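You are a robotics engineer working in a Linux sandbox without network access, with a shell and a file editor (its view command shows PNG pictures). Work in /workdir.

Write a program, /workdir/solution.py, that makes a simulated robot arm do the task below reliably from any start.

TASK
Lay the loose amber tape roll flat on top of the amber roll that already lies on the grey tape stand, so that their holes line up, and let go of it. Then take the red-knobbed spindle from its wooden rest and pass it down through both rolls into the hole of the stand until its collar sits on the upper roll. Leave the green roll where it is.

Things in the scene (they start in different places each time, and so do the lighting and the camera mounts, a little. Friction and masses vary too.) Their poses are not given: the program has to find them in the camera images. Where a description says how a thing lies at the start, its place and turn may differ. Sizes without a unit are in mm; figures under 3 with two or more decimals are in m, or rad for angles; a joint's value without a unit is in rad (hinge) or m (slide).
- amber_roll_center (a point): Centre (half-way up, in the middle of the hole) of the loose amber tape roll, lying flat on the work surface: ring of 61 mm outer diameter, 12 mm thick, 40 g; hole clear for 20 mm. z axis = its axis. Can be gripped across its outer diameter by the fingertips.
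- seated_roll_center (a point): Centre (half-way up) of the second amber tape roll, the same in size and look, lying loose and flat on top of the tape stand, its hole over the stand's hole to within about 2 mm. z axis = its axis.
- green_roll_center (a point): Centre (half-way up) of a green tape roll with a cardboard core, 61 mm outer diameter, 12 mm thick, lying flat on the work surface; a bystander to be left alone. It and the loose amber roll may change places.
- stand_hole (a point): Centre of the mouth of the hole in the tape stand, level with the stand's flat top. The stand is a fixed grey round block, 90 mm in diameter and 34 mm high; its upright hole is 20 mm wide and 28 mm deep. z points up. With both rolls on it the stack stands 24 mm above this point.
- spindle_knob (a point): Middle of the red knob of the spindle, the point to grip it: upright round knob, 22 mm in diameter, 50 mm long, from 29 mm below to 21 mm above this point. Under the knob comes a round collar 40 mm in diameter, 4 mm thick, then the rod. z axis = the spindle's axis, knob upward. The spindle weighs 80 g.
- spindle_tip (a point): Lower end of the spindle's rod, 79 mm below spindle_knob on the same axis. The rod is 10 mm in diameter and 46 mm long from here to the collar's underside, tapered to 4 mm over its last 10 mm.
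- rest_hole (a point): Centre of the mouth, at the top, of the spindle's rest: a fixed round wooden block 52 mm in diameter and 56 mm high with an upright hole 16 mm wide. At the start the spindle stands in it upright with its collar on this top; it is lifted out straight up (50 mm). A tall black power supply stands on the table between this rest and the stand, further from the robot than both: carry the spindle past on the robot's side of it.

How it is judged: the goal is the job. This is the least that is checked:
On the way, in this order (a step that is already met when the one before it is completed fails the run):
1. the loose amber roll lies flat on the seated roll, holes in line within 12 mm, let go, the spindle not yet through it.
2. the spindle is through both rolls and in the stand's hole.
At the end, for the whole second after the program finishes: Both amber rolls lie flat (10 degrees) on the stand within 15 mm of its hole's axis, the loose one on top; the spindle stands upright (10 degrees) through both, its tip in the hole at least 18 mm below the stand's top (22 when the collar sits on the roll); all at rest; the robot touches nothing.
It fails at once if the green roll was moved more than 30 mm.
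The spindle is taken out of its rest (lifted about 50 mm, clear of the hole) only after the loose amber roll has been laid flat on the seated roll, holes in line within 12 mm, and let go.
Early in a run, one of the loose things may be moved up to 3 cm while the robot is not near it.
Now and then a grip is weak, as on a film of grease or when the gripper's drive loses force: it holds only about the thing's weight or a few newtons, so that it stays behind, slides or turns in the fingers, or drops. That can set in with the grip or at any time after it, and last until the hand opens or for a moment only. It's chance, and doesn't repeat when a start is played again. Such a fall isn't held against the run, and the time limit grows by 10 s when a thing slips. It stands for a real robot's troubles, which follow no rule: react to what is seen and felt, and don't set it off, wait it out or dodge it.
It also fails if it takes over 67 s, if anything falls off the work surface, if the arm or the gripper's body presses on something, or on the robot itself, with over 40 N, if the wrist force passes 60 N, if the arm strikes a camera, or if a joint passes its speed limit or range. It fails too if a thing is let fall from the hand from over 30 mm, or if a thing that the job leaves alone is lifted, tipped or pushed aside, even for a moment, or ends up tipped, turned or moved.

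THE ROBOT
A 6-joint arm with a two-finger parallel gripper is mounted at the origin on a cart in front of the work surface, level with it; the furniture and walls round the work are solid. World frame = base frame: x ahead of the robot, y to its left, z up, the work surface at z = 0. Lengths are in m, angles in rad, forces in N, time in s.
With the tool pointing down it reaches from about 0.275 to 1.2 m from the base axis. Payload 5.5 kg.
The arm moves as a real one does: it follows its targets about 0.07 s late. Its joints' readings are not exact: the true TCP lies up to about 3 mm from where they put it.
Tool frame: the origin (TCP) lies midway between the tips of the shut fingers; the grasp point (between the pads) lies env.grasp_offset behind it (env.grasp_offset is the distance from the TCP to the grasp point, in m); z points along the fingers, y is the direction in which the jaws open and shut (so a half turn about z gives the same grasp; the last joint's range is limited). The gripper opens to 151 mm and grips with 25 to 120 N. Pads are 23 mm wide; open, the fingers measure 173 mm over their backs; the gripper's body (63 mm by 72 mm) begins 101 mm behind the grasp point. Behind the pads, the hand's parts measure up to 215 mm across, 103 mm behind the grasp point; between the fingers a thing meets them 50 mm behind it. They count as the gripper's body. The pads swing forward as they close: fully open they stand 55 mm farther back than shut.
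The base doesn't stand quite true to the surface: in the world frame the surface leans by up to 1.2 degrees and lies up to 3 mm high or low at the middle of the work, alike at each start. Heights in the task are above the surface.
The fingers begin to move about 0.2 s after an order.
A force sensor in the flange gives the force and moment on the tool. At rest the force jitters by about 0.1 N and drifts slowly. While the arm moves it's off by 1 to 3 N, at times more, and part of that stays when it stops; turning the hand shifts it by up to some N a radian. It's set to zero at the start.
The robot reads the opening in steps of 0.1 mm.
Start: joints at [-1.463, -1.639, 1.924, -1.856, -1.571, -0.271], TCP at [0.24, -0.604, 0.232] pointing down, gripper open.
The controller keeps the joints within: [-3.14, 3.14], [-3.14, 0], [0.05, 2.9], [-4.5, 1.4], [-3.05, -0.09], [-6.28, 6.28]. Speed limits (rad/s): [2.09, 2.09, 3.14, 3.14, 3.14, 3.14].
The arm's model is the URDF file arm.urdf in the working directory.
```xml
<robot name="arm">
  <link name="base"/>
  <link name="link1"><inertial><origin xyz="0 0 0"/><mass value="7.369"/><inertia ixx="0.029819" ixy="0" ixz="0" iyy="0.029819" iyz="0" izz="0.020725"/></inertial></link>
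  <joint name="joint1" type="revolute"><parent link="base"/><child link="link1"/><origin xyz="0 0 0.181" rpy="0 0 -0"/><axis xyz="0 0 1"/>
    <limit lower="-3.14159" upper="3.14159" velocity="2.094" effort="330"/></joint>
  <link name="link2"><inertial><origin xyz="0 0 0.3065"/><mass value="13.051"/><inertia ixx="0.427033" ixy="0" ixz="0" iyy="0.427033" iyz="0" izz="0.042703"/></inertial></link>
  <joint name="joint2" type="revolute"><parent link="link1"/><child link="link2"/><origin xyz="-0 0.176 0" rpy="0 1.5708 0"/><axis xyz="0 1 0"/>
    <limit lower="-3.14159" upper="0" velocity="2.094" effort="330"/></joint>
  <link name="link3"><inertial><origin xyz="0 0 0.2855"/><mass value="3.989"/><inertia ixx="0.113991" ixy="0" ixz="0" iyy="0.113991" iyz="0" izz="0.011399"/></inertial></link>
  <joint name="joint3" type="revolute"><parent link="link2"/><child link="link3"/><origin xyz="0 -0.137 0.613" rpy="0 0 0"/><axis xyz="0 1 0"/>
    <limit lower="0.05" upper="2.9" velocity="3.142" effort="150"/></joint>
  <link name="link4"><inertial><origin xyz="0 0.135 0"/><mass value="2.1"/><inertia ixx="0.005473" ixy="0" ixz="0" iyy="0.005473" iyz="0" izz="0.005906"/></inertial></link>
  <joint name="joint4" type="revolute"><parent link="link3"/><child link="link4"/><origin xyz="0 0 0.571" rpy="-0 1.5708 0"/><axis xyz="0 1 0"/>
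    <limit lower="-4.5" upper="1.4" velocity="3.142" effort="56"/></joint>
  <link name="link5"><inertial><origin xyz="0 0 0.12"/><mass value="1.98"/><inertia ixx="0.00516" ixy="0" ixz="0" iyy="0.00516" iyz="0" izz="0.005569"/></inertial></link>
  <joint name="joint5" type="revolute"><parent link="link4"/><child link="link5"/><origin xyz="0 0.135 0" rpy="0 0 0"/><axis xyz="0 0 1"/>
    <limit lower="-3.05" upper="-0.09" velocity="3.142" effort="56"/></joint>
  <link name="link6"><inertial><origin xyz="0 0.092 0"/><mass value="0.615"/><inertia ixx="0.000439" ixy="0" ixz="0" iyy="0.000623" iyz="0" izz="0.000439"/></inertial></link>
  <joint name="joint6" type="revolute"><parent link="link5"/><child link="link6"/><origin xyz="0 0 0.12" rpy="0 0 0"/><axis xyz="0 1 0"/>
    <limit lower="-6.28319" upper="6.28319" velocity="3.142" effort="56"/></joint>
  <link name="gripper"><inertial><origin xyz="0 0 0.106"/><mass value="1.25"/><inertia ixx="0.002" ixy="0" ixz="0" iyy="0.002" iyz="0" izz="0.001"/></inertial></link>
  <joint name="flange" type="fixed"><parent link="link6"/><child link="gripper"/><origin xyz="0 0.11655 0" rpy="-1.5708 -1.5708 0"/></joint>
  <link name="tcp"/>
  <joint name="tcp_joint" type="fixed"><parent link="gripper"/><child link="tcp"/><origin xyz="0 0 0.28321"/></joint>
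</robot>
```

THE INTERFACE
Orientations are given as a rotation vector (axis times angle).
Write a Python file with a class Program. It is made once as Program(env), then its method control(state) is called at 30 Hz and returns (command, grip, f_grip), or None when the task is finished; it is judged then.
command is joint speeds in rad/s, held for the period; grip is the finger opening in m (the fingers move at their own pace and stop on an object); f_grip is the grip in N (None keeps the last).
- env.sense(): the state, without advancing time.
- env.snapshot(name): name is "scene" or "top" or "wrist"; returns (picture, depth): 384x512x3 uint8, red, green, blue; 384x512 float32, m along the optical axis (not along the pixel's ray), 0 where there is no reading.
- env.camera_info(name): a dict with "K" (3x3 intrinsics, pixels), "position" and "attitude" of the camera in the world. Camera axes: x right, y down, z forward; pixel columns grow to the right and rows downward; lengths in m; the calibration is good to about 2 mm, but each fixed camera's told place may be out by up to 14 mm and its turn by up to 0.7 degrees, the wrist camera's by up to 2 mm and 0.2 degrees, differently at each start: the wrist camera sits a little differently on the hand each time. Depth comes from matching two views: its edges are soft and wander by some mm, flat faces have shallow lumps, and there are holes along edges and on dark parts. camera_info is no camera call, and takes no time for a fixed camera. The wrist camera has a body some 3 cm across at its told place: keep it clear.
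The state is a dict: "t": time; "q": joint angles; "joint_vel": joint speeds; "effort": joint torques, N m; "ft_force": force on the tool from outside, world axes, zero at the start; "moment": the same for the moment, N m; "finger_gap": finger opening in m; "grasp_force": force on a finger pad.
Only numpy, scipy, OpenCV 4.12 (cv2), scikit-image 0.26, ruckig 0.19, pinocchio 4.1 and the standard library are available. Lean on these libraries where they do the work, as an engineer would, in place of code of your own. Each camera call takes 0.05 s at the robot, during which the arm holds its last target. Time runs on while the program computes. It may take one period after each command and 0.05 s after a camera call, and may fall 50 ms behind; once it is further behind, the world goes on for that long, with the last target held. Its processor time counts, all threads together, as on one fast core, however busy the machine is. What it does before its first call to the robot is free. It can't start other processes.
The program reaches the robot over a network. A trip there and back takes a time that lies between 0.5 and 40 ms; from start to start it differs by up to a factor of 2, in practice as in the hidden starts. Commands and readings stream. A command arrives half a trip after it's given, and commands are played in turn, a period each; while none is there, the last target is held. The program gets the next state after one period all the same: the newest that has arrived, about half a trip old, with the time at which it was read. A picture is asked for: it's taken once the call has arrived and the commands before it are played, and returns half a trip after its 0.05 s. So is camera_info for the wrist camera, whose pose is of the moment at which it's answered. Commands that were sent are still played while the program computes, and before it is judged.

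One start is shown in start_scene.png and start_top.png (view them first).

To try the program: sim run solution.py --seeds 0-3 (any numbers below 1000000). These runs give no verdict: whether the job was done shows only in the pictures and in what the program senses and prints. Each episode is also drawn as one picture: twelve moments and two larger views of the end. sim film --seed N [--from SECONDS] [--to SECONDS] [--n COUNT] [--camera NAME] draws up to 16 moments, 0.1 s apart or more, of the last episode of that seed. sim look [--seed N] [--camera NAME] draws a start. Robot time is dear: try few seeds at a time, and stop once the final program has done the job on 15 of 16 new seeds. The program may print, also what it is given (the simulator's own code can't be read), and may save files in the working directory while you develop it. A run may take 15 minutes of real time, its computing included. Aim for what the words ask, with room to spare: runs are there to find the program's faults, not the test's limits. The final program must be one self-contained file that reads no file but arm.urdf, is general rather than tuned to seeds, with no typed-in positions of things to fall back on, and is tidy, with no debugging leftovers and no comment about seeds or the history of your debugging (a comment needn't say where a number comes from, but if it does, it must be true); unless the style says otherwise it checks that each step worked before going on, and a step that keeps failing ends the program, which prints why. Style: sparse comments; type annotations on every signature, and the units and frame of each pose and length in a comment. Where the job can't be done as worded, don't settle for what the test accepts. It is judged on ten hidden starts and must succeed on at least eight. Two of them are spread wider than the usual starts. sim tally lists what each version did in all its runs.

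View /workdir/start_scene.png

View /workdir/start_top.png

```bash
cd /workdir; ls -la; sim --help; sim run --help; nproc; python -V
```

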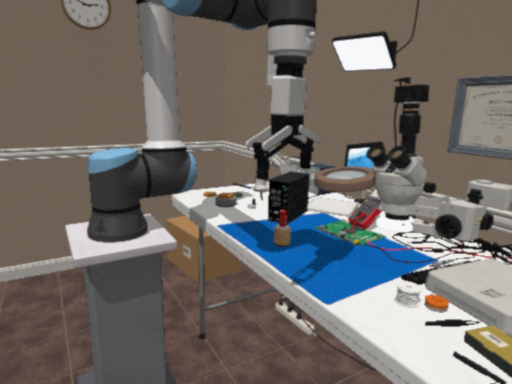

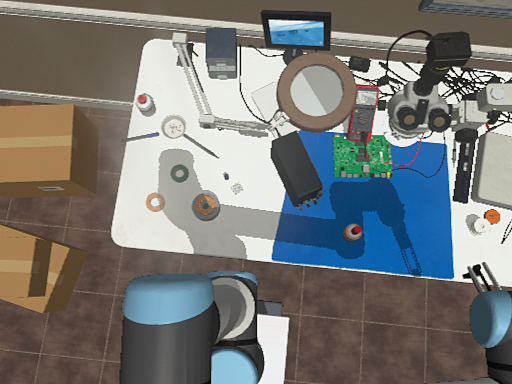

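```text
total 612
drwxr-xr-x  3 agent agent   4096 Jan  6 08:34 .
drwxr-xr-x 23 root  root    4096 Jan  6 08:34 ..
-rw-r--r--  1 agent agent   2863 Jan  1  1970 arm.urdf
drwxr-xr-x  2 agent agent   4096 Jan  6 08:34 pics
-rw-r--r--  1 agent agent 310505 Jan  1  1970 start_scene.png
-rw-r--r--  1 agent agent 298986 Jan  1  1970 start_top.png
usage: sim [-h] {run,look,film,tally} ...

positional arguments:
  {run,look,film,tally}

options:
  -h, --help            show this help message and exit
usage: sim run [-h] [--seeds SEEDS] [--film] program

positional arguments:
  program

options:
  -h, --help     show this help message and exit
  --seeds SEEDS
  --film
4
Python 3.13.15
```

```bash
cd /workdir; sim look --help; sim film --help; for s in 1 2 3; do sim look --seed $s --camera top; done; sim look --seed 1 --camera wrist; ls pics
cat > probe.py <<'E'
import numpy as np, pickle, time
class Program:
    def __init__(s, env):
        s.env=env
        d={'state':env.sense(),'go':env.grasp_offset}
        for n in ('top','scene','wrist'):
            d[n]=(env.snapshot(n),env.camera_info(n))
            print(n,d[n][1])
        print(d['state'],d['go'],[a for a in dir(env) if a[0]!='_'])
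        pickle.dump(d,open('probe_%d.pkl'%int(time.time()*1000),'wb'))
    def control(s,state): return None
E
sim run probe.py --seeds 0-3; ls . pics
```

```text
usage: sim look [-h] [--seed SEED] [--camera CAMERA]

options:
  -h, --help       show this help message and exit
  --seed SEED
  --camera CAMERA
usage: sim film [-h] [--seed SEED] [--from START] [--to STOP] [--n N]
                [--camera CAMERA]

options:
  -h, --help       show this help message and exit
  --seed SEED
  --from START
  --to STOP
  --n N
  --camera CAMERA
picture: /workdir/pics/look_1.png
picture: /workdir/pics/look_2.png
picture: /workdir/pics/look_3.png
picture: /workdir/pics/look_4.png
look_1.png
look_2.png
look_3.png
look_4.png
seed 0: ran (1.49 s)
  peaks (forces smoothed over 0.04 s; joint_speed as a share of its limit): {'wrist_N': 0.03, 'joint_speed': 0.0}
  printed:
    top {'K': array([[419.40307494,   0.        , 256.92348261],
           [  0.        , 419.40307494, 196.29935313],
           [  0.        ,   0.        ,   1.        ]]), 'position': array([ 0.25531542, -0.00977175,  1.37891659]), 'attitude': array([-2.11551033,  2.13569866, -0.21339512])}
    scene {'K': array([[360.28957074,   0.        , 252.26369461],
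           [  0.        , 360.28957074, 194.59360066],
           [  0.        ,   0.        ,   1.        ]]), 'position': array([-0.16981206, -1.2142187 ,  0.44299431]), 'attitude': array([-1.76957274,  0.50119629, -0.33098464])}
    wrist {'K': array([[312.98411372,   0.        , 254.08203692],
           [  0.        , 312.98411372, 189.56699172],
           [  0.        ,   0.        ,   1.        ]]), 'position': array([ 0.26094823, -0.70162996,  0.45529747]), 'attitude': array([ 0.56909398, -2.96695519, -0.55685889])}
    {'t': 0.0, 'q': array([-1.46300143, -1.6387006 ,  1.92420279, -1.85629958, -1.57079919,
           -0.2710039 ]), 'joint_vel': array([ 1.06037998e-03, -8.20076756e-04, -2.74520624e-03, -5.92974658e-04,
           -1.86160512e-03, -6.95236412e-05]), 'effort': array([ 6.42882651e-01, -4.13425288e+01, -4.70387338e+01, -4.54527182e+00,
            2.72161167e-02,  1.58495420e-02]), 'ft_force': array([0., 0., 0.]), 'moment': array([-4.15993141e-05, -5.85315640e-04,  3.54063518e-04]), 'grasp_force': 0.0, 'finger_gap': 0.15079199999999998} 0.018 ['Unreachable', 'camera_info', 'grasp_offset', 'sense', 'snapshot']
seed 1: ran (1.48 s)
  peaks (forces smoothed over 0.04 s; joint_speed as a share of its limit): {'wrist_N': 0.03, 'joint_speed': 0.0}
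  printed:
    top {'K': array([[419.40307494,   0.        , 256.92348261],
           [  0.        , 419.40307494, 196.29935313],
           [  0.        ,   0.        ,   1.        ]]), 'position': array([ 0.24510998, -0.01753029,  1.36822639]), 'attitude': array([-2.11841931,  2.15729527, -0.18737433])}
    scene {'K': array([[360.28957074,   0.        , 252.26369461],
           [  0.        , 360.28957074, 194.59360066],
           [  0.        ,   0.        ,   1.        ]]), 'position': array([-0.15022194, -1.19353916,  0.43767351]), 'attitude': array([-1.78206231,  0.47739104, -0.35850256])}
    wrist {'K': array([[312.98411372,   0.        , 254.08203692],
           [  0.        , 312.98411372, 189.56699172],
           [  0.        ,   0.        ,   1.        ]]), 'position': array([ 0.26094817, -0.70162998,  0.45529753]), 'attitude': array([ 0.56909407, -2.96695502, -0.55685909])}
    {'t': 0.0, 'q': array([-1.46299964, -1.63869895,  1.92420028, -1.85630137, -1.57079868,
           -0.27099915]), 'joint_vel': array([-0.00061461,  0.00036067, -0.00238796,  0.0003143 ,  0.00279937,
            0.00204393]), 'effort': array([ 6.51414798e-01, -4.13941227e+01, -4.70192605e+01, -4.53942876e+00,
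            7.06940399e-02,  3.67509691e-02]), 'ft_force': array([0., 0., 0.]), 'moment': array([0.00678414, 0.0045225 , 0.00255634]), 'grasp_force': 0.0, 'finger_gap': 0.15079199999999998} 0.018 ['Unreachable', 'camera_info', 'grasp_offset', 'sense', 'snapshot']
seed 2: ran (1.49 s)
  peaks (forces smoothed over 0.04 s; joint_speed as a share of its limit): {'wrist_N': 0.03, 'joint_speed': 0.0}
  printed:
    top {'K': array([[419.40307494,   0.        , 256.92348261],
           [  0.        , 419.40307494, 196.29935313],
           [  0.        ,   0.        ,   1.        ]]), 'position': array([ 0.23870282, -0.02857163,  1.40617802]), 'attitude': array([-2.08962863,  2.15423046, -0.20252029])}
    scene {'K': array([[360.28957074,   0.        , 252.26369461],
           [  0.        , 360.28957074, 194.59360066],
           [  0.        ,   0.        ,   1.        ]]), 'position': array([-0.17703519, -1.20806741,  0.44366328]), 'attitude': array([-1.78656506,  0.47096552, -0.35986192])}
    wrist {'K': array([[312.98411372,   0.        , 254.08203692],
           [  0.        , 312.98411372, 189.56699172],
           [  0.        ,   0.        ,   1.        ]]), 'position': array([ 0.26094685, -0.70163036,  0.45529835]), 'attitude': array([ 0.56909398, -2.96695519, -0.55685889])}
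    {'t': 0.0, 'q': array([-1.46299722, -1.63869889,  1.92420144, -1.85629975, -1.57080064,
           -0.27099771]), 'joint_vel': array([-0.00091666, -0.00115161,  0.00122072,  0.00128904,  0.00162571,
           -0.00185056]), 'effort': array([ 6.43023995e-01, -4.14288046e+01, -4.70402714e+01, -4.54605618e+00,
            3.07862375e-02, -2.82302386e-02]), 'ft_force': array([0., 0., 0.]), 'moment': array([-0.00010414,  0.00098559,  0.00074323]), 'grasp_force': 0.0, 'finger_gap': 0.15079199999999998} 0.018 ['Unreachable', 'camera_info', 'grasp_offset', 'sense', 'snapshot']
seed 3: ran (1.51 s)
  peaks (forces smoothed over 0.04 s; joint_speed as a share of its limit): {'wrist_N': 0.03, 'joint_speed': 0.0}
  printed:
    top {'K': array([[419.40307494,   0.        , 256.92348261],
           [  0.        , 419.40307494, 196.29935313],
           [  0.        ,   0.        ,   1.        ]]), 'position': array([ 0.25296677, -0.02855544,  1.39929077]), 'attitude': array([-2.12246522,  2.14657508, -0.19510031])}
    scene {'K': array([[360.28957074,   0.        , 252.26369461],
           [  0.        , 360.28957074, 194.59360066],
           [  0.        ,   0.        ,   1.        ]]), 'position': array([-0.16484064, -1.19454587,  0.44829731]), 'attitude': array([-1.79865275,  0.43590736, -0.36908729])}
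    wrist {'K': array([[312.98411372,   0.        , 254.08203692],
           [  0.        , 312.98411372, 189.56699172],
           [  0.        ,   0.        ,   1.        ]]), 'position': array([ 0.26094768, -0.70163009,  0.45529748]), 'attitude': array([ 0.56909403, -2.96695506, -0.55685883])}
    {'t': 0.0, 'q': array([-1.46299896, -1.63869921,  1.92419965, -1.85629995, -1.57079627,
           -0.27100009]), 'joint_vel': array([-1.31555779e-03,  1.14390947e-03, -5.45037609e-05,  1.77119553e-03,
           -3.20455085e-04, -1.28174823e-03]), 'effort': array([ 6.10093378e-01, -4.14870738e+01, -4.70491353e+01, -4.50191475e+00,
            4.93528119e-02, -5.53088917e-03]), 'ft_force': array([0., 0., 0.]), 'moment': array([-0.00534078,  0.00083651,  0.00407141]), 'grasp_force': 0.0, 'finger_gap': 0.15079199999999998} 0.018 ['Unreachable', 'camera_info', 'grasp_offset', 'sense', 'snapshot']
4 run
.:
arm.urdf
pics
probe.py
probe_1799224550477.pkl
probe_1799224550526.pkl
probe_1799224550779.pkl
probe_1799224551131.pkl
start_scene.png
start_top.png

pics:
look_1.png
look_2.png
look_3.png
look_4.png
```

```bash
cd /workdir; for s in 4 5 6 7 8 9; do sim look --seed $s --camera top; done >/dev/null; python -c "
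import cv2,numpy as np
ims=[cv2.imread(f'pics/look_{i}.png') for i in (1,2,3,4,5,6,7,8,9,10)]
print([i.shape for i in ims])
ims=[cv2.resize(i,(512,384)) for i in ims]
w=ims.pop(3)
cv2.imwrite('m.png',np.vstack([np.hstack(ims[i:i+3]) for i in (0,3,6)]))
"
```

View /workdir/m.png

View /workdir/pics/look_4.png

```text
[(384, 512, 3), (384, 512, 3), (384, 512, 3), (384, 512, 3), (384, 512, 3), (384, 512, 3), (384, 512, 3), (384, 512, 3), (384, 512, 3), (384, 512, 3)]
```

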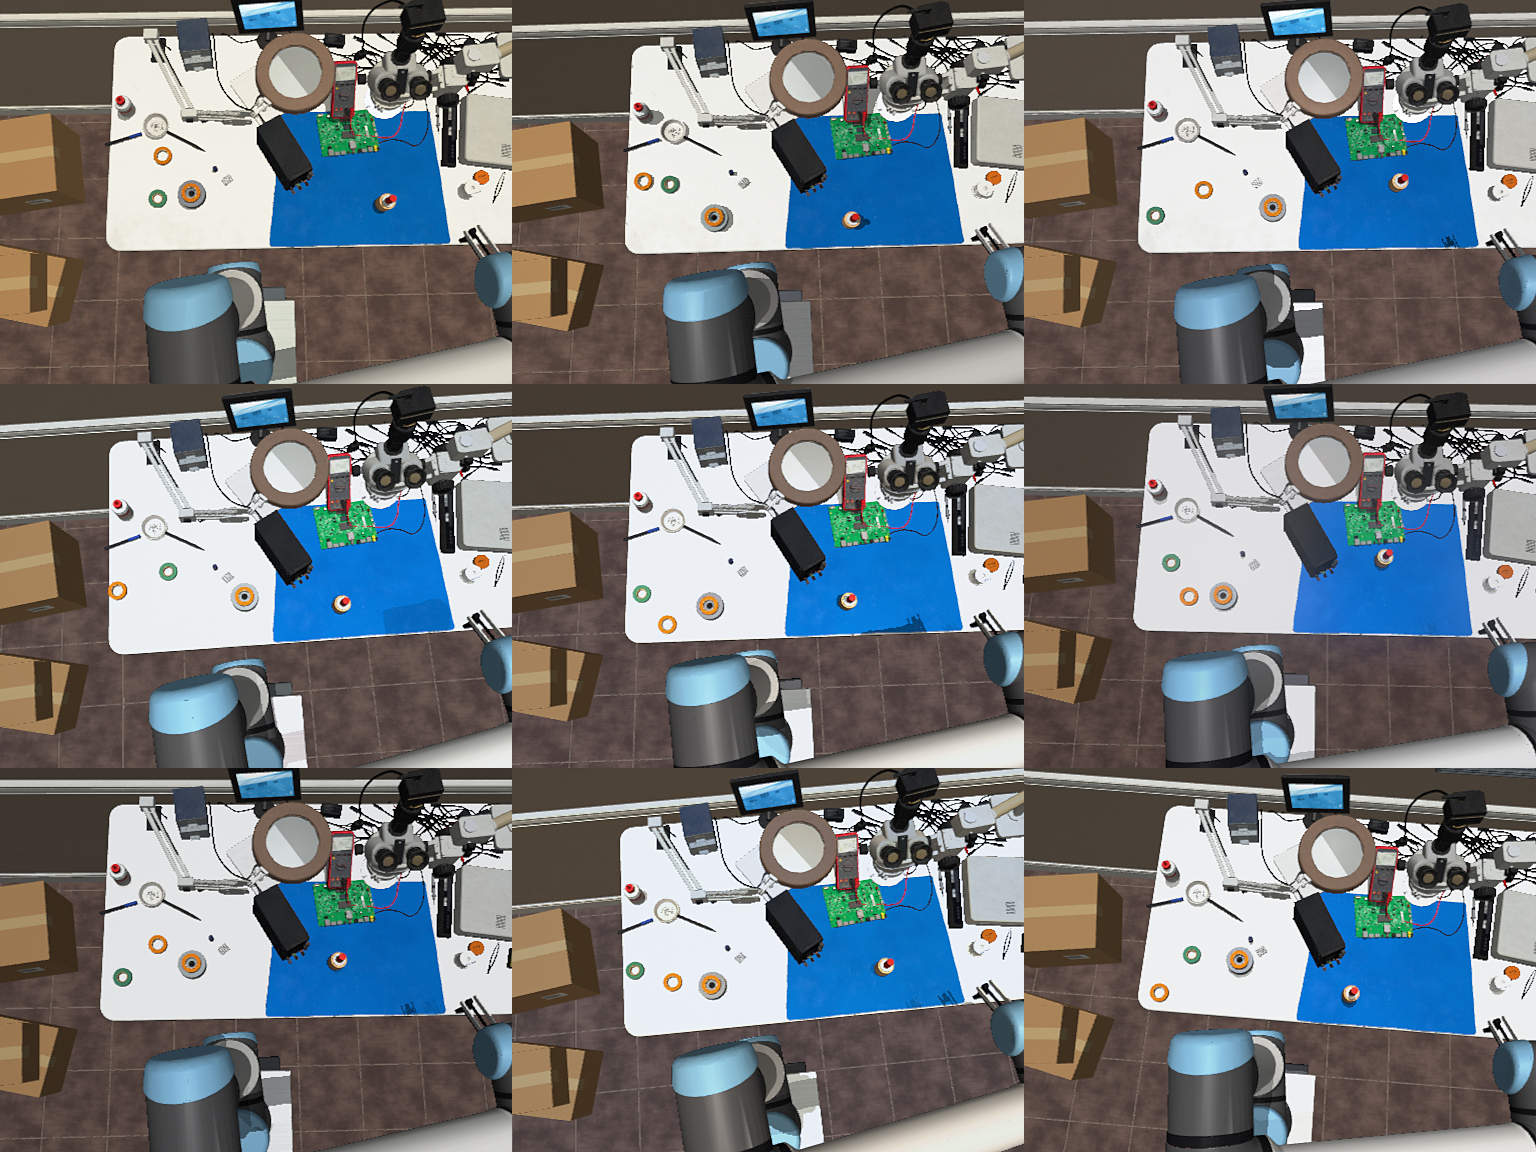

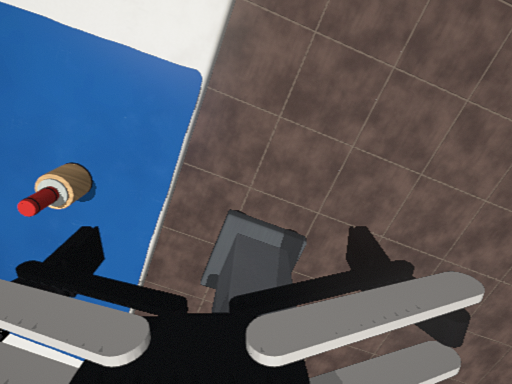

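```bash
cd /workdir; cat > util.py <<'E'
import numpy as np, cv2, pickle, glob
from scipy.spatial.transform import Rotation as R
def cloud(dep,info):
    K=info['K'];v,u=np.mgrid[:384,:512]
    p=np.stack([(u-K[0,2])/K[0,0]*dep,(v-K[1,2])/K[1,1]*dep,dep],-1)
    return p@R.from_rotvec(info['attitude']).as_matrix().T+info['position']
E
python -c "
from util import *
import pinocchio as pin
fs=sorted(glob.glob('probe_*.pkl'))
d=pickle.load(open(fs[1],'rb'))
(im,dep),info=d['top']
P=cloud(dep,info)
z=np.clip((P[...,2]+0.02)/0.3,0,1)
c=cv2.applyColorMap((z*255).astype('u1'),cv2.COLORMAP_TURBO);c[dep==0]=0
im=cv2.resize(im[...,::-1],None,fx=2,fy=2,interpolation=0);c=cv2.resize(c,None,fx=2,fy=2,interpolation=0)
from util import R
Rm=R.from_rotvec(info['attitude']).as_matrix()
for x in np.arange(.2,1.1,.1):
  for y in np.arange(-.8,.7,.1):
    p=info['K']@Rm.T@(np.array([x,y,0])-info['position']);p=(p[:2]/p[2]*2).astype(int)
    cv2.circle(im,tuple(map(int,p)),2,(255,0,255),-1)
    if abs(x-.3)<.01: cv2.putText(im,'%.1f'%y,tuple(map(int,p)),0,.5,(0,255,255))
    if abs(y-.6)<.01: cv2.putText(im,'%.1f'%x,tuple(map(int,p)),0,.5,(0,255,255))
cv2.imwrite('m.png',np.vstack([im[:600],c[:600]]))
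m=pin.buildModelFromUrdf('arm.urdf');da=m.createData()
for f in fs:
  d=pickle.load(open(f,'rb'))
  pin.framesForwardKinematics(m,da,d['state']['q']);T=da.oMf[m.getFrameId('tcp')]
  i=d['wrist'][1];C=pin.SE3(R.from_rotvec(i['attitude']).as_matrix(),i['position'])
  print(T,T.inverse()*C)
"
```

View /workdir/m.png

```text
  R =
    0.369805    -0.929109 -6.14747e-06
   -0.929109    -0.369805  2.00163e-06
 -4.1331e-06  4.97146e-06           -1
  p =   0.24037 -0.603939  0.232009
   R =
 0.000245093    -0.931936    -0.362622
           1  0.000179158  0.000215457
-0.000135826    -0.362622     0.931936
  p = 0.0983746 0.0170083 -0.223288

  R =
    0.369806    -0.929109 -8.39412e-06
   -0.929109    -0.369806  4.61031e-06
-7.38768e-06  6.09413e-06           -1
  p =   0.24037 -0.603937  0.232008
   R =
  0.00024403    -0.931937    -0.362619
           1  0.000178599  0.000213963
-0.000134637    -0.362619     0.931937
  p = 0.0983752 0.0170112 -0.223291

  R =
    0.369807    -0.929109 -3.80106e-06
   -0.929109    -0.369807    2.774e-06
-3.98301e-06  2.50575e-06           -1
  p =  0.240371 -0.603939   0.23201
   R =
 0.000243452    -0.931936    -0.362622
           1  0.000176718    0.0002172
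-0.000138335    -0.362622     0.931936
  p = 0.0983745 0.0170098 -0.223288

  R =
    0.369808    -0.929108 -6.93616e-06
   -0.929108    -0.369808  4.57672e-06
-6.81731e-06  4.75193e-06           -1
  p =  0.240368 -0.603937  0.232009
   R =
 0.000242053    -0.931937     -0.36262
           1   0.00017627  0.000214497
-0.000135979     -0.36262     0.931937
  p = 0.0983762 0.0170077 -0.223289
```

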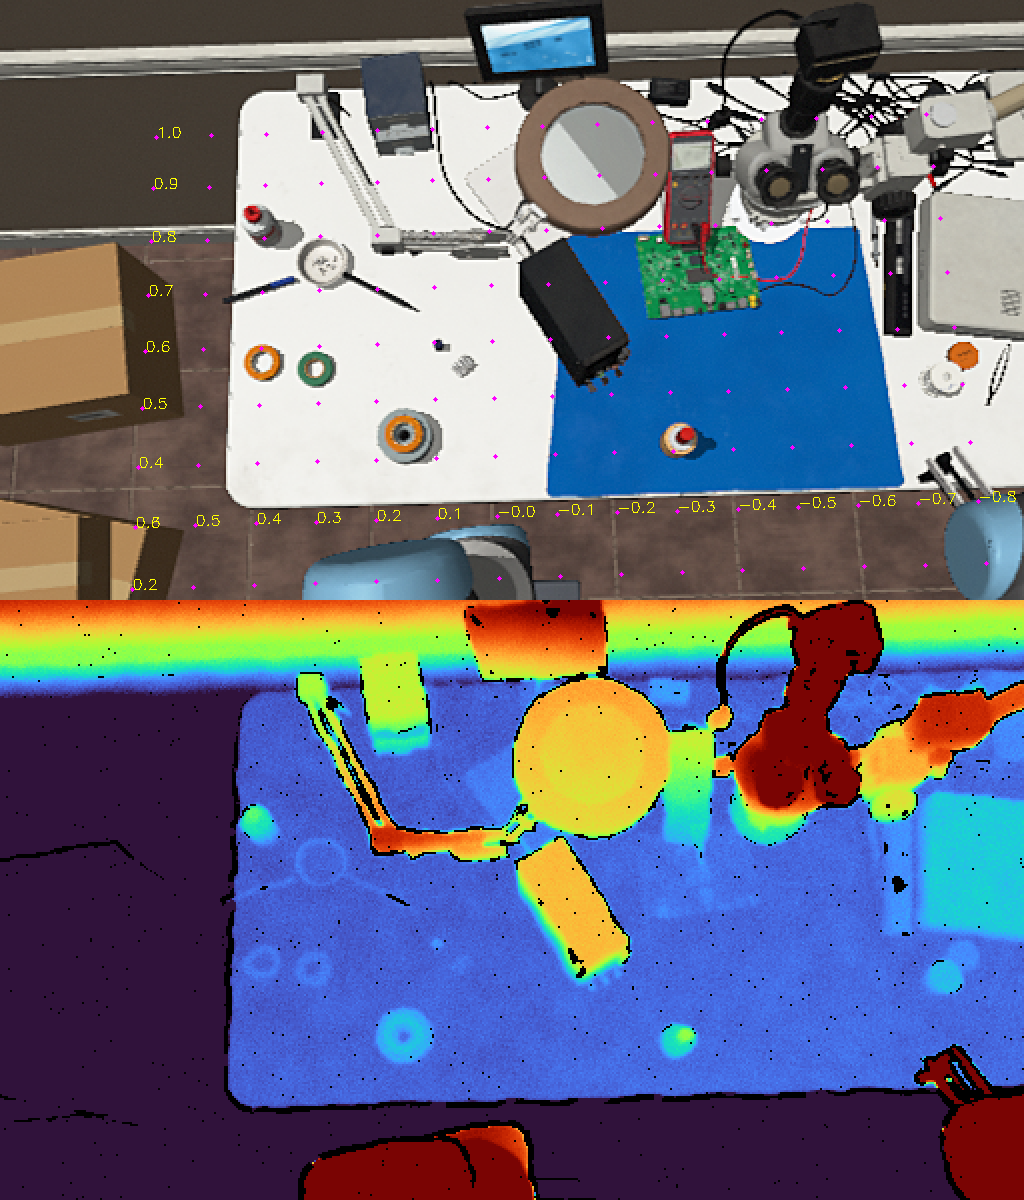

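```bash
cd /workdir; mkdir -p data; mv probe_*.pkl data/; cat > probe.py <<'E'
import numpy as np, pickle, time, pinocchio as pin
from scipy.spatial.transform import Rotation as R
def rot(yaw,pitch): return R.from_euler('ZYX',[yaw,pitch,np.pi]).as_matrix()
class Program:
    def __init__(s, env):
        s.env=env; s.m=pin.buildModelFromUrdf('arm.urdf'); s.d=s.m.createData(); s.f=s.m.getFrameId('tcp')
        s.st=env.sense(); s.q=s.st['q'].copy(); s.g=.15; s.log=[]; s.shots=[]
        T=s.fk(s.q); s.p=np.r_[T.translation,np.arctan2(T.rotation[1,0],T.rotation[0,0]),0]; s.gen=s.run()
    def fk(s,q):
        pin.framesForwardKinematics(s.m,s.d,q); return s.d.oMf[s.f].copy()
    def ik(s,p):
        q=s.q.copy(); T=pin.SE3(rot(*p[3:]),p[:3])
        for i in range(4):
            e=pin.log6(s.fk(q).inverse()*T).vector
            q=q+np.linalg.solve(pin.computeFrameJacobian(s.m,s.d,q,s.f),e)
        return q
    def move(s,p,T):
        p0=s.p.copy();n=int(T*30);p=np.array(p)
        for i in range(1,n+1):
            u=i/n;s.p=p0+(p-p0)*(10*u**3-15*u**4+6*u**5);q=s.ik(s.p);v=(q-s.q)*30;s.q=q;yield v
        yield from s.wait(.3)
    def wait(s,T):
        for i in range(int(T*30)): yield np.zeros(6)
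    def shot(s,n='wrist'):
        s.shots.append((s.env.snapshot(n),s.env.camera_info(n),s.st,s.p.copy()))
    def run(s):
        Y=-np.pi
        yield from s.move([.42,-.3,.27,Y,0],2.6); s.shot()
        yield from s.move([.42,-.3,.15,Y,0],1); s.shot()
        yield from s.move([.40,-.3,.27,Y,0],1)
        yield from s.move([.42,.25,.25,Y,0],2.2); s.shot()
        yield from s.move([.44,.15,.11,Y,0],1.2); s.shot()
        yield from s.move([.56,.38,.07,Y,0],1.5); s.shot()
        for g in (.11,.085,.061,.022,0):
            s.g=g; yield from s.wait(.9); s.shot(); s.shot('scene')
        pickle.dump((s.shots,s.log),open('data/p2.pkl','wb'))
    def control(s,st):
        s.st=st; s.log.append((st,s.q.copy(),s.g))
        v=next(s.gen,None)
        return None if v is None else (v,s.g,40)
E
sim run probe.py --seeds 2; python -c "
from util import *
sh,log=pickle.load(open('data/p2.pkl','rb'))
ims=[s[0][0][...,::-1] for s in sh[:5]]+[s[0][0][...,::-1] for s in sh[5::2]][1:]
cv2.imwrite('m.png',np.vstack([np.hstack(ims[i:i+3]) for i in (0,3,6)]))
for s,q,g in log[::6]: print(round(s['t'],2),np.round((s['q']-q)*1e3,1),np.round(s['ft_force'],1),g,round(s['finger_gap'],4),round(s['grasp_force'],1))
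"
```

View /workdir/m.png

```text
seed 2: ran (18.12 s)
  peaks (forces smoothed over 0.04 s; joint_speed as a share of its limit): {'wrist_N': 1.31, 'joint_speed': 0.56}
seed 2 drawn, picture: /workdir/pics/film_5_2.png
1 run
0.0 [0. 0. 0. 0. 0. 0.] [0. 0. 0.] 0.15 0.1508 0.0
0.2 [-0.9  1.1 -0.8 -0.3 -0.  -6.2] [-0.4 -0.4 -0.3] 0.15 0.1508 0.0
0.4 [ -4.1   4.6  -3.4  -1.2  -0.  -26.6] [-0.5 -0.8 -0.2] 0.15 0.15 0.0
0.6 [ -8.5   9.1  -6.4  -2.6  -0.  -53.9] [-0.6 -0.8 -0.5] 0.15 0.15 0.0
0.8 [-13.6  13.   -8.7  -4.2  -0.  -81.9] [-0.9 -1.2  0.9] 0.15 0.15 0.0
1.0 [ -18.8   15.4   -9.5   -5.9   -0.  -105.7] [-0.9 -0.8  0.7] 0.15 0.15 0.0
1.2 [ -23.4   15.5   -8.5   -7.    -0.  -121.6] [-2.  -1.3 -0.3] 0.15 0.15 0.0
1.4 [ -26.4   13.5   -6.3   -7.2   -0.  -126.8] [-0.5 -2.3 -1.5] 0.15 0.15 0.0
1.6 [ -26.8   10.    -3.7   -6.3    0.  -120. ] [-1.4 -0.1 -0.4] 0.15 0.15 0.0
1.8 [ -23.9    6.3   -1.6   -4.8    0.  -101.6] [-2.2 -1.  -0.2] 0.15 0.15 0.0
2.0 [-18.1   3.3  -0.3  -3.1   0.  -74.3] [-3.1  0.3 -0.4] 0.15 0.15 0.0
2.2 [-10.7   1.4   0.2  -1.6   0.  -43.3] [-2.8 -0.  -0.3] 0.15 0.15 0.0
2.4 [ -3.8   0.4   0.1  -0.6   0.  -15.9] [-2.5 -0.5  0.4] 0.15 0.15 0.0
2.6 [-0.1 -0.   0.  -0.   0.  -1. ] [-2.5 -0.7 -0.4] 0.15 0.15 0.0
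2.8 [ 0. -0. -0.  0.  0. -0.] [-2.7 -0.6 -0.4] 0.15 0.15 0.0
3.07 [-0.  -0.3 -1.5  1.7  0.  -0. ] [-2.5 -0.7 -0.2] 0.15 0.15 0.0
3.27 [  0.   -3.4 -14.9  17.6   0.   -0. ] [-2.7 -0.8  1.4] 0.15 0.15 0.0
3.47 [  0.   -7.9 -23.8  31.1   0.   -0. ] [-3.4 -0.5  1.3] 0.15 0.15 0.0
3.67 [  0.   -8.8 -18.1  27.2  -0.   -0. ] [-2.6 -1.7 -0. ] 0.15 0.15 0.0
3.87 [-0.  -2.9 -5.   8.7  0.  -0. ] [-2.5 -0.7 -0.3] 0.15 0.15 0.0
4.07 [-0.   0.1  0.2  0.1  0.  -0. ] [-1.9 -0.8  0.2] 0.15 0.15 0.0
4.27 [-0.  0.  0.  0. -0. -0.] [-2.2 -0.7  0.5] 0.15 0.15 0.0
4.54 [  1.2   5.    5.5 -10.    0.    1.3] [-2.5 -0.8 -0.5] 0.15 0.15 0.0
4.74 [  3.9  12.9  17.  -29.    0.    3.8] [-1.7 -0.7 -1.1] 0.15 0.15 0.0
4.94 [  4.6  11.7  20.9 -32.3   0.    4.6] [-2.2 -1.  -0.4] 0.15 0.15 0.0
5.14 [  2.6   5.   11.9 -17.7  -0.    2.6] [-3.1 -1.2  0.9] 0.15 0.15 0.0
5.34 [ 0.2  0.1  0.5 -1.4 -0.   0.2] [-2.8 -0.5  0.5] 0.15 0.15 0.0
5.54 [-0. -0. -0.  0. -0. -0.] [-3.1 -0.4 -0.2] 0.15 0.15 0.0
5.74 [-0.5  0.5 -0.3 -0.2 -0.  -0.5] [-2.8 -0.4  0. ] 0.15 0.15 0.0
5.94 [-7.3  6.5 -4.3 -2.1 -0.  -7.2] [-2.9 -1.6  0.1] 0.15 0.15 0.0
6.14 [-20.1  15.4  -9.8  -5.5  -0.  -19.8] [-2.7 -2.1 -0.2] 0.15 0.15 0.0
6.34 [-37.9  21.2 -12.7  -8.4  -0.1 -37.5] [-2.9 -0.7 -0.4] 0.15 0.15 0.0
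6.54 [-59.6  18.2 -10.7  -7.6  -0.  -59.2] [-0.8 -2.   0. ] 0.15 0.15 0.0
6.74 [-78.5   5.   -4.5  -0.8  -0.  -78.2] [-0.6 -0.9 -0.4] 0.15 0.15 0.0
6.94 [-82.1 -11.2   2.9   7.9   0.  -82. ] [-1.6 -0.1  0.8] 0.15 0.15 0.0
7.14 [-67.  -19.9   7.9  11.6   0.1 -67.3] [-0.1  0.1  0.8] 0.15 0.15 0.0
7.34 [-43.2 -17.9   8.5   9.3   0.1 -43.6] [-3.8  0.7 -0.4] 0.15 0.15 0.0
7.54 [-20.3  -9.9   5.2   4.8   0.1 -20.8] [-2.6  0.1 -0.2] 0.15 0.15 0.0
7.74 [-4.2 -2.2  1.2  1.1  0.1 -4.5] [-2.4 -0.3 -0.4] 0.15 0.15 0.0
7.94 [ 0.1  0.  -0.   0.   0.  -0. ] [-2.4 -0.9 -0.3] 0.15 0.15 0.0
8.14 [ 0.  0. -0.  0.  0.  0.] [-2.6 -0.7 -0.1] 0.15 0.15 0.0
8.42 [ 5.3  0.4 -6.3  5.6  0.   5.2] [-2.1 -0.4  0.6] 0.15 0.15 0.0
8.62 [ 17.8   0.1 -20.2  19.3   0.1  17.5] [-3.1 -0.4  0.3] 0.15 0.15 0.0
8.82 [ 25.4  -3.3 -26.6  29.4   0.   25.2] [-2.4 -0.8  0.5] 0.15 0.15 0.0
9.02 [ 22.3  -6.7 -21.4  28.3  -0.   22.3] [-3.6 -1.1 -0.2] 0.15 0.15 0.0
9.22 [10.6 -4.6 -9.5 14.7 -0.1 10.8] [-1.9 -1.1 -1.9] 0.15 0.15 0.0
9.42 [ 0.5 -0.2 -0.4  1.1 -0.   0.8] [-2.9 -0.8 -0.2] 0.15 0.15 0.0
9.62 [-0.1  0.   0.  -0.  -0.  -0. ] [-2.9 -0.5  0.4] 0.15 0.15 0.0
9.89 [-1.2 -1.1  0.5  0.6 -0.  -1.2] [-3.  -0.7  0.3] 0.15 0.15 0.0
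10.09 [-15.5 -13.5   6.2   7.3  -0.1 -15.3] [-2.5 -2.3  0.2] 0.15 0.15 0.0
10.29 [-31.2 -29.7  15.3  14.2  -0.1 -31. ] [-2.6 -2.8 -0.2] 0.15 0.15 0.0
10.49 [-36.  -39.   24.   14.8  -0.  -35.9] [-3.5 -1.7 -0. ] 0.15 0.15 0.0
10.69 [-29.9 -36.9  27.2   9.7   0.  -30. ] [-1.3  0.6  0. ] 0.15 0.15 0.0
10.89 [-18.7 -25.6  21.6   4.1   0.  -18.8] [-2.3 -0.3  1.1] 0.15 0.15 0.0
11.09 [ -7.3 -10.5   9.6   1.    0.1  -7.5] [-2.5  0.3  0.3] 0.15 0.15 0.0
11.29 [-0.3 -0.4  0.5  0.   0.  -0.5] [-2.5 -0.2  0.5] 0.15 0.15 0.0
11.49 [ 0.   0.1 -0.  -0.   0.  -0. ] [-2.9 -1.   0.2] 0.15 0.15 0.0
11.76 [-0. -0. -0. -0.  0. -0.] [-2.7 -0.9  0.3] 0.11 0.15 0.0
11.96 [-0. -0. -0. -0. -0. -0.] [-2.8 -1.   0.4] 0.11 0.1407 0.0
12.16 [-0.  0.  0.  0.  0. -0.] [-2.7 -1.  -0. ] 0.11 0.1108 0.0
12.36 [-0. -0.  0.  0.  0. -0.] [-2.8 -0.9  0.3] 0.11 0.11 0.0
12.56 [-0.  0.  0. -0. -0. -0.] [-2.8 -1.   0.4] 0.11 0.11 0.0
12.89 [-0.  0. -0.  0.  0. -0.] [-2.7 -0.7  0.6] 0.085 0.11 0.0
13.09 [-0.  0.  0.  0.  0.  0.] [-2.8 -1.   0.3] 0.085 0.0852 0.0
13.29 [-0. -0. -0.  0.  0. -0.] [-2.6 -1.   0.5] 0.085 0.085 0.0
13.49 [-0. -0. -0. -0.  0. -0.] [-2.6 -1.2  0.4] 0.085 0.085 0.0
13.82 [-0. -0. -0.  0.  0.  0.] [-2.6 -1.2  0.6] 0.061 0.085 0.0
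14.02 [-0. -0. -0. -0. -0. -0.] [-2.7 -1.3  0.2] 0.061 0.072 0.0
14.22 [-0. -0.  0. -0.  0. -0.] [-2.6 -1.1  0.3] 0.061 0.061 0.0
14.42 [-0. -0. -0.  0.  0. -0.] [-2.4 -1.   0.3] 0.061 0.061 0.0
14.62 [-0. -0. -0.  0.  0. -0.] [-2.7 -1.   0.4] 0.061 0.061 0.0
14.95 [-0.  0. -0.  0. -0. -0.] [-2.6 -0.9  0.4] 0.022 0.061 0.0
15.15 [-0. -0. -0. -0.  0. -0.] [-2.8 -0.9  0.4] 0.022 0.032 0.0
15.35 [-0.  0. -0.  0.  0. -0.] [-3.  -0.9 -0. ] 0.022 0.022 0.0
15.55 [-0.  0. -0. -0.  0. -0.] [-2.6 -1.   0.4] 0.022 0.022 0.0
15.88 [-0.  0. -0. -0.  0. -0.] [-2.5 -1.   0.2] 0 0.022 0.0
16.08 [-0. -0.  0.  0.  0. -0.] [-2.8 -0.9  0.4] 0 0.0091 0.0
16.28 [-0. -0. -0. -0. -0. -0.] [-2.6 -0.8  0.1] 0 0.0 0.0
16.48 [-0. -0. -0.  0.  0.  0.] [-2.8 -0.9  0.5] 0 -0.0 0.0
16.68 [-0.  0. -0. -0. -0. -0.] [-2.8 -1.1  0.2] 0 0.0 0.0
```

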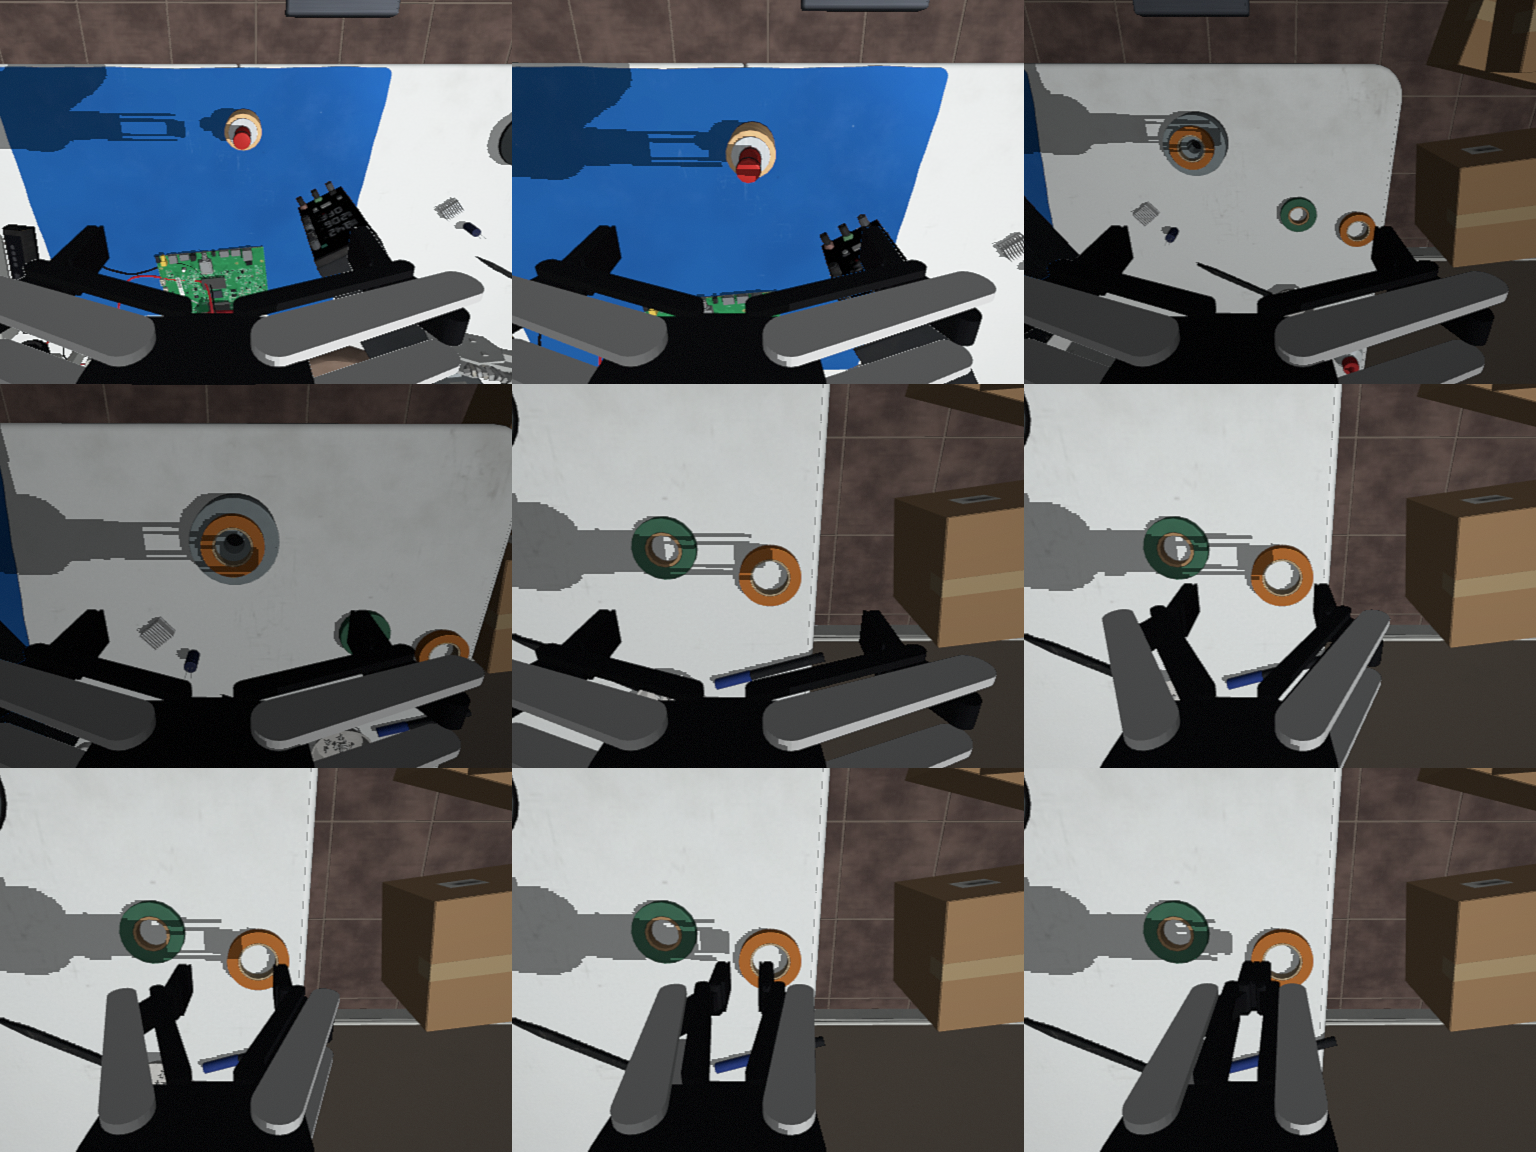

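```bash
cd /workdir; cat > a.py <<'E'
from util import *
sh,log=pickle.load(open('data/p2.pkl','rb'))
rows=[]
for k,(u,v),z0,z1 in ((1,(240,155),-.01,.12),(3,(233,155),-.01,.06),(4,(257,190),-.01,.02)):
    (im,dep),info,st,p=sh[k];P=cloud(dep,info)
    s=np.s_[v-55:v+55,u-55:u+55]
    c=cv2.applyColorMap((np.clip((P[...,2]-z0)/(z1-z0),0,1)*255).astype('u1'),cv2.COLORMAP_TURBO);c[dep==0]=0
    hsv=cv2.cvtColor(im,cv2.COLOR_RGB2HSV)
    rows.append(cv2.resize(np.hstack([im[s][...,::-1],c[s],cv2.cvtColor(hsv[s][...,1],cv2.COLOR_GRAY2BGR)]),None,fx=4,fy=4,interpolation=0))
    print(hsv[v,u-40:u+40:3].T); print(np.round(P[v,u-40:u+40:3,2]*1e3,1))
cv2.imwrite('m.png',np.vstack(rows))
for (im,dep),info,st,p in sh[:5]:
    P=cloud(dep,info);m=(dep>0)&(abs(P[...,2])<.02);Q=P[m]
    for t in (.006,.003,.002,.002):
        c=np.linalg.lstsq(np.c_[Q[:,:2]-[.5,0],np.ones(len(Q))],Q[:,2],rcond=None)[0];r=P[m][:,2]-np.c_[P[m][:,:2]-[.5,0],np.ones(m.sum())]@c;Q=P[m][abs(r)<t]
    print(c,r[abs(r)<.004].std())
ims=[]
for (im,dep),info,st,p in [sh[4]]+sh[5::2]:
    P=cloud(dep,info)[dep>0];Q=(P-p[:3])@R.from_euler('ZYX',[p[3],0,np.pi]).as_matrix();Q=Q[Q[:,2]<.02]
    a=np.zeros((400,500,3),'u1')
    for i in range(-120,121,20): cv2.line(a,(250+2*i,0),(250+2*i,400),(50,50,50));cv2.line(a,(0,360+2*i-80),(500,360+2*i-80),(50,50,50))
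    col=cv2.applyColorMap((np.clip((Q[:,0]+.02)/.06,0,1)*255).astype('u1'),cv2.COLORMAP_TURBO)[:,0]
    a[np.clip((360+Q[:,2]*2000).astype(int),0,399),np.clip((250+Q[:,1]*2000).astype(int),0,499)]=col;ims.append(a)
cv2.imwrite('m2.png',np.vstack([np.hstack(ims[:3]),np.hstack(ims[3:])]))
E
python a.py
```

View /workdir/m.png

View /workdir/m2.png

```text
[[106 106 105 106 106  17  16 103 105 120   0   1   1   1   1   0 172 103
  101  10  18   8 106 106 107 106 107]
 [209 204 209 207 216 105  72  20  13   7 204 196 198 204 201 205  28  10
    9   7  95  55 204 203 205 201 203]
 [ 89  90  89  90  91 119 113 117 114  75  70  74  76  75  71  86 102 224
  225 216 230 199 169 168 169 171 170]]
[  8.7   9.5   9.2   9.3   9.7  61.   62.3  66.4  68.2  73.5  92.8 373.3
 101.8  99.9  96.5  91.3  81.7  68.1  65.6  64.5  63.1  59.    8.1   8.
   7.7   9.4   8.2]
[[ 97  90  99  14  14  14  14  18  95  96  97  98 150 135 120 105  30 103
   95  18  13  13  13  13  98  97  94]
 [ 26  28  40 188 206 200 215  98  30  27  24  78  43 128  51  64  64  25
   36  75 195 184 189 197  34  26  22]
 [ 89  46  45  53  52  51  51  47  94  94  94  13   6   8   5   8   4  70
   42  95 110 111 109 110  91  89  91]]
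[37.2 37.6 35.4 49.4 48.3 50.  48.4 48.7 37.  36.6 36.9 14.7  8.6  8.7
  8.4  7.4  7.1 31.9 38.1 48.  49.1 49.1 48.7 49.  36.8 36.7 36.8]
[[ 80  90  90  15  14  13  14  14  83  83  75  90  75  80  90  84  80  90
  105  90  17  14  13  13   8  90  90]
 [  7   5   5  30 186 188 184 145   6   5   5   4   5   4   4   6   4   4
    5   5  90 185 183 188  45   4   5]
 [109 106 102 103 158 157 158 153 181 202 202 199 202 202 201 203 201 173
  103  96 133 153 153 152 180 202 201]]
[ 0.6 -1.3  0.3  3.3 13.2 12.5 13.2 12.9  0.2 -0.8  0.6  0.6 -0.4 -0.5
 -0.2  0.4  1.3  0.5  0.8  1.5 12.  12.1 13.1 12.6 11.8 -1.6  0.3]
[-0.00870887 -0.01049936  0.00482626] 0.0012170549484592688
[-0.00976428 -0.01062145  0.0044431 ] 0.0009937320811944342
[-0.00659168 -0.00910776  0.00423696] 0.0009987308643065692
[-0.00651982 -0.00892171  0.00351622] 0.0008587855285408725
[-0.00598997 -0.00881878  0.00432283] 0.0007784557130308049
```

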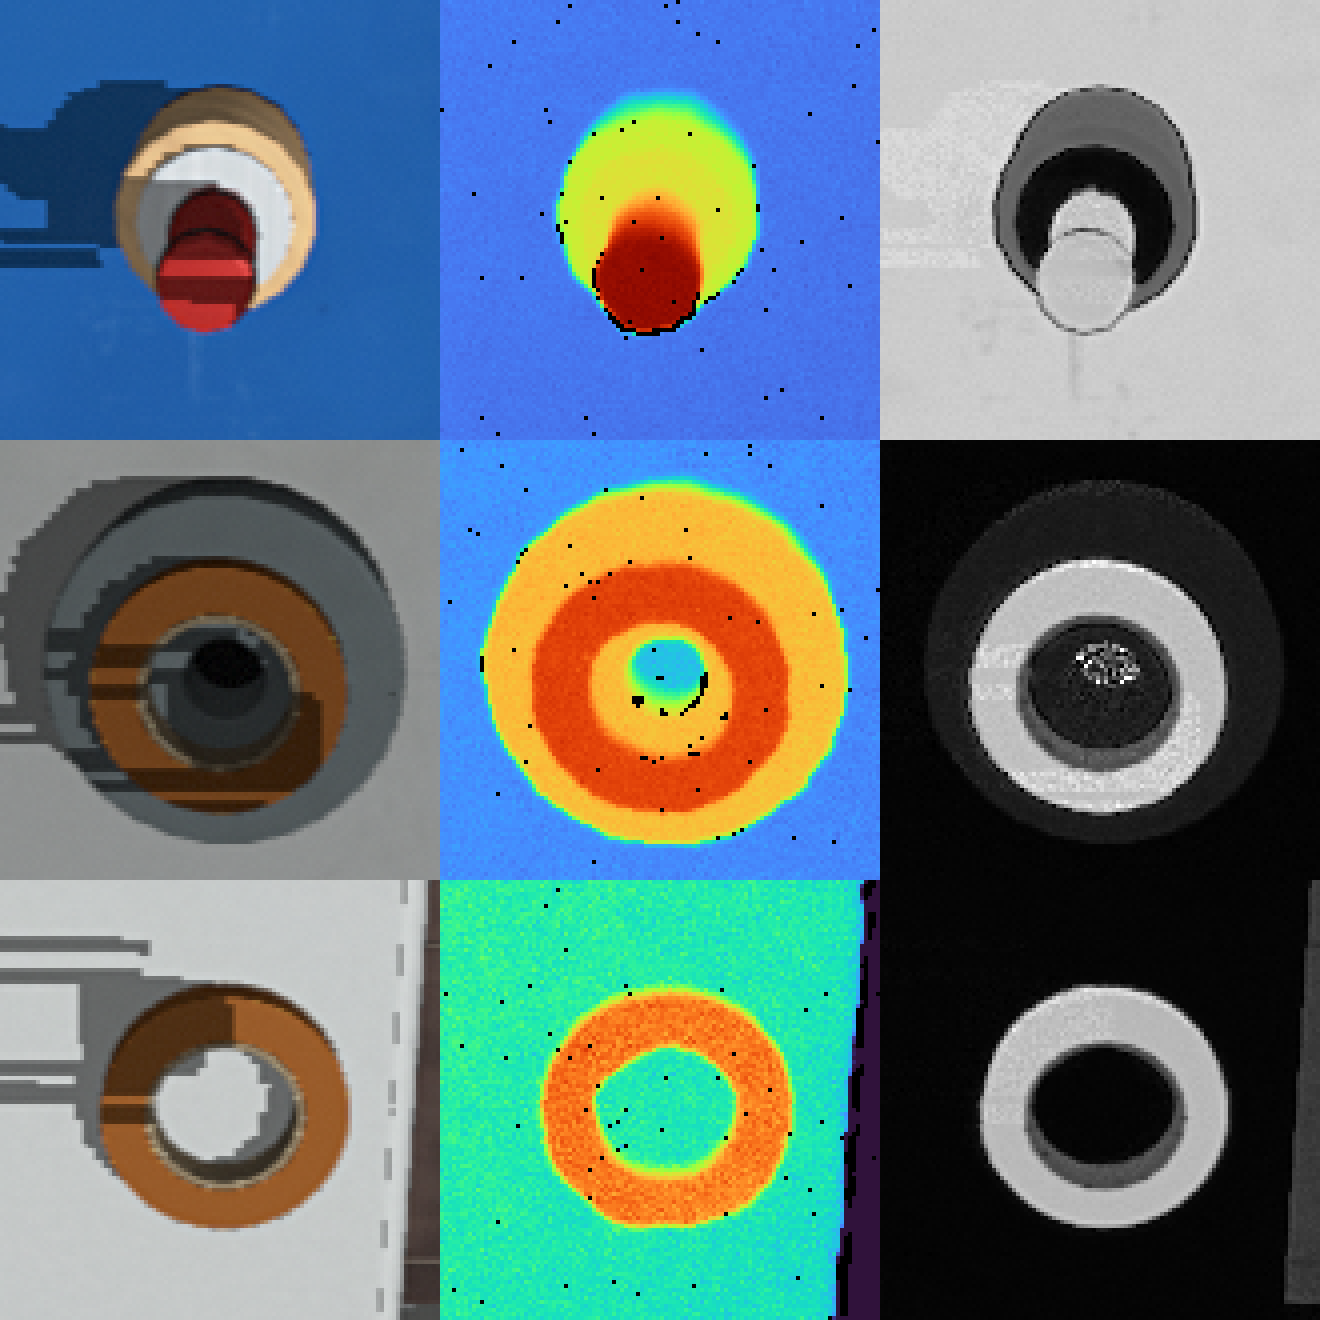

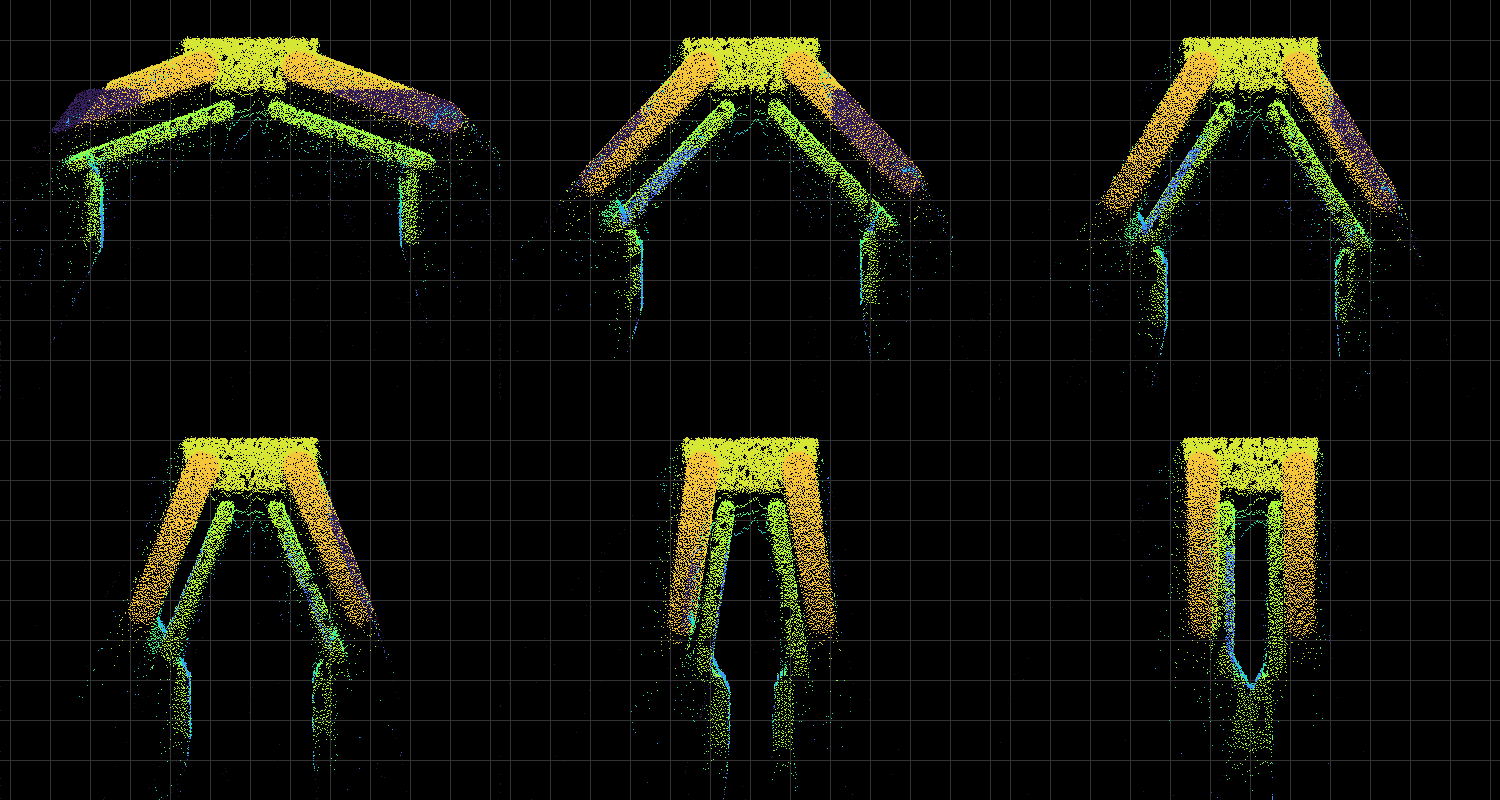

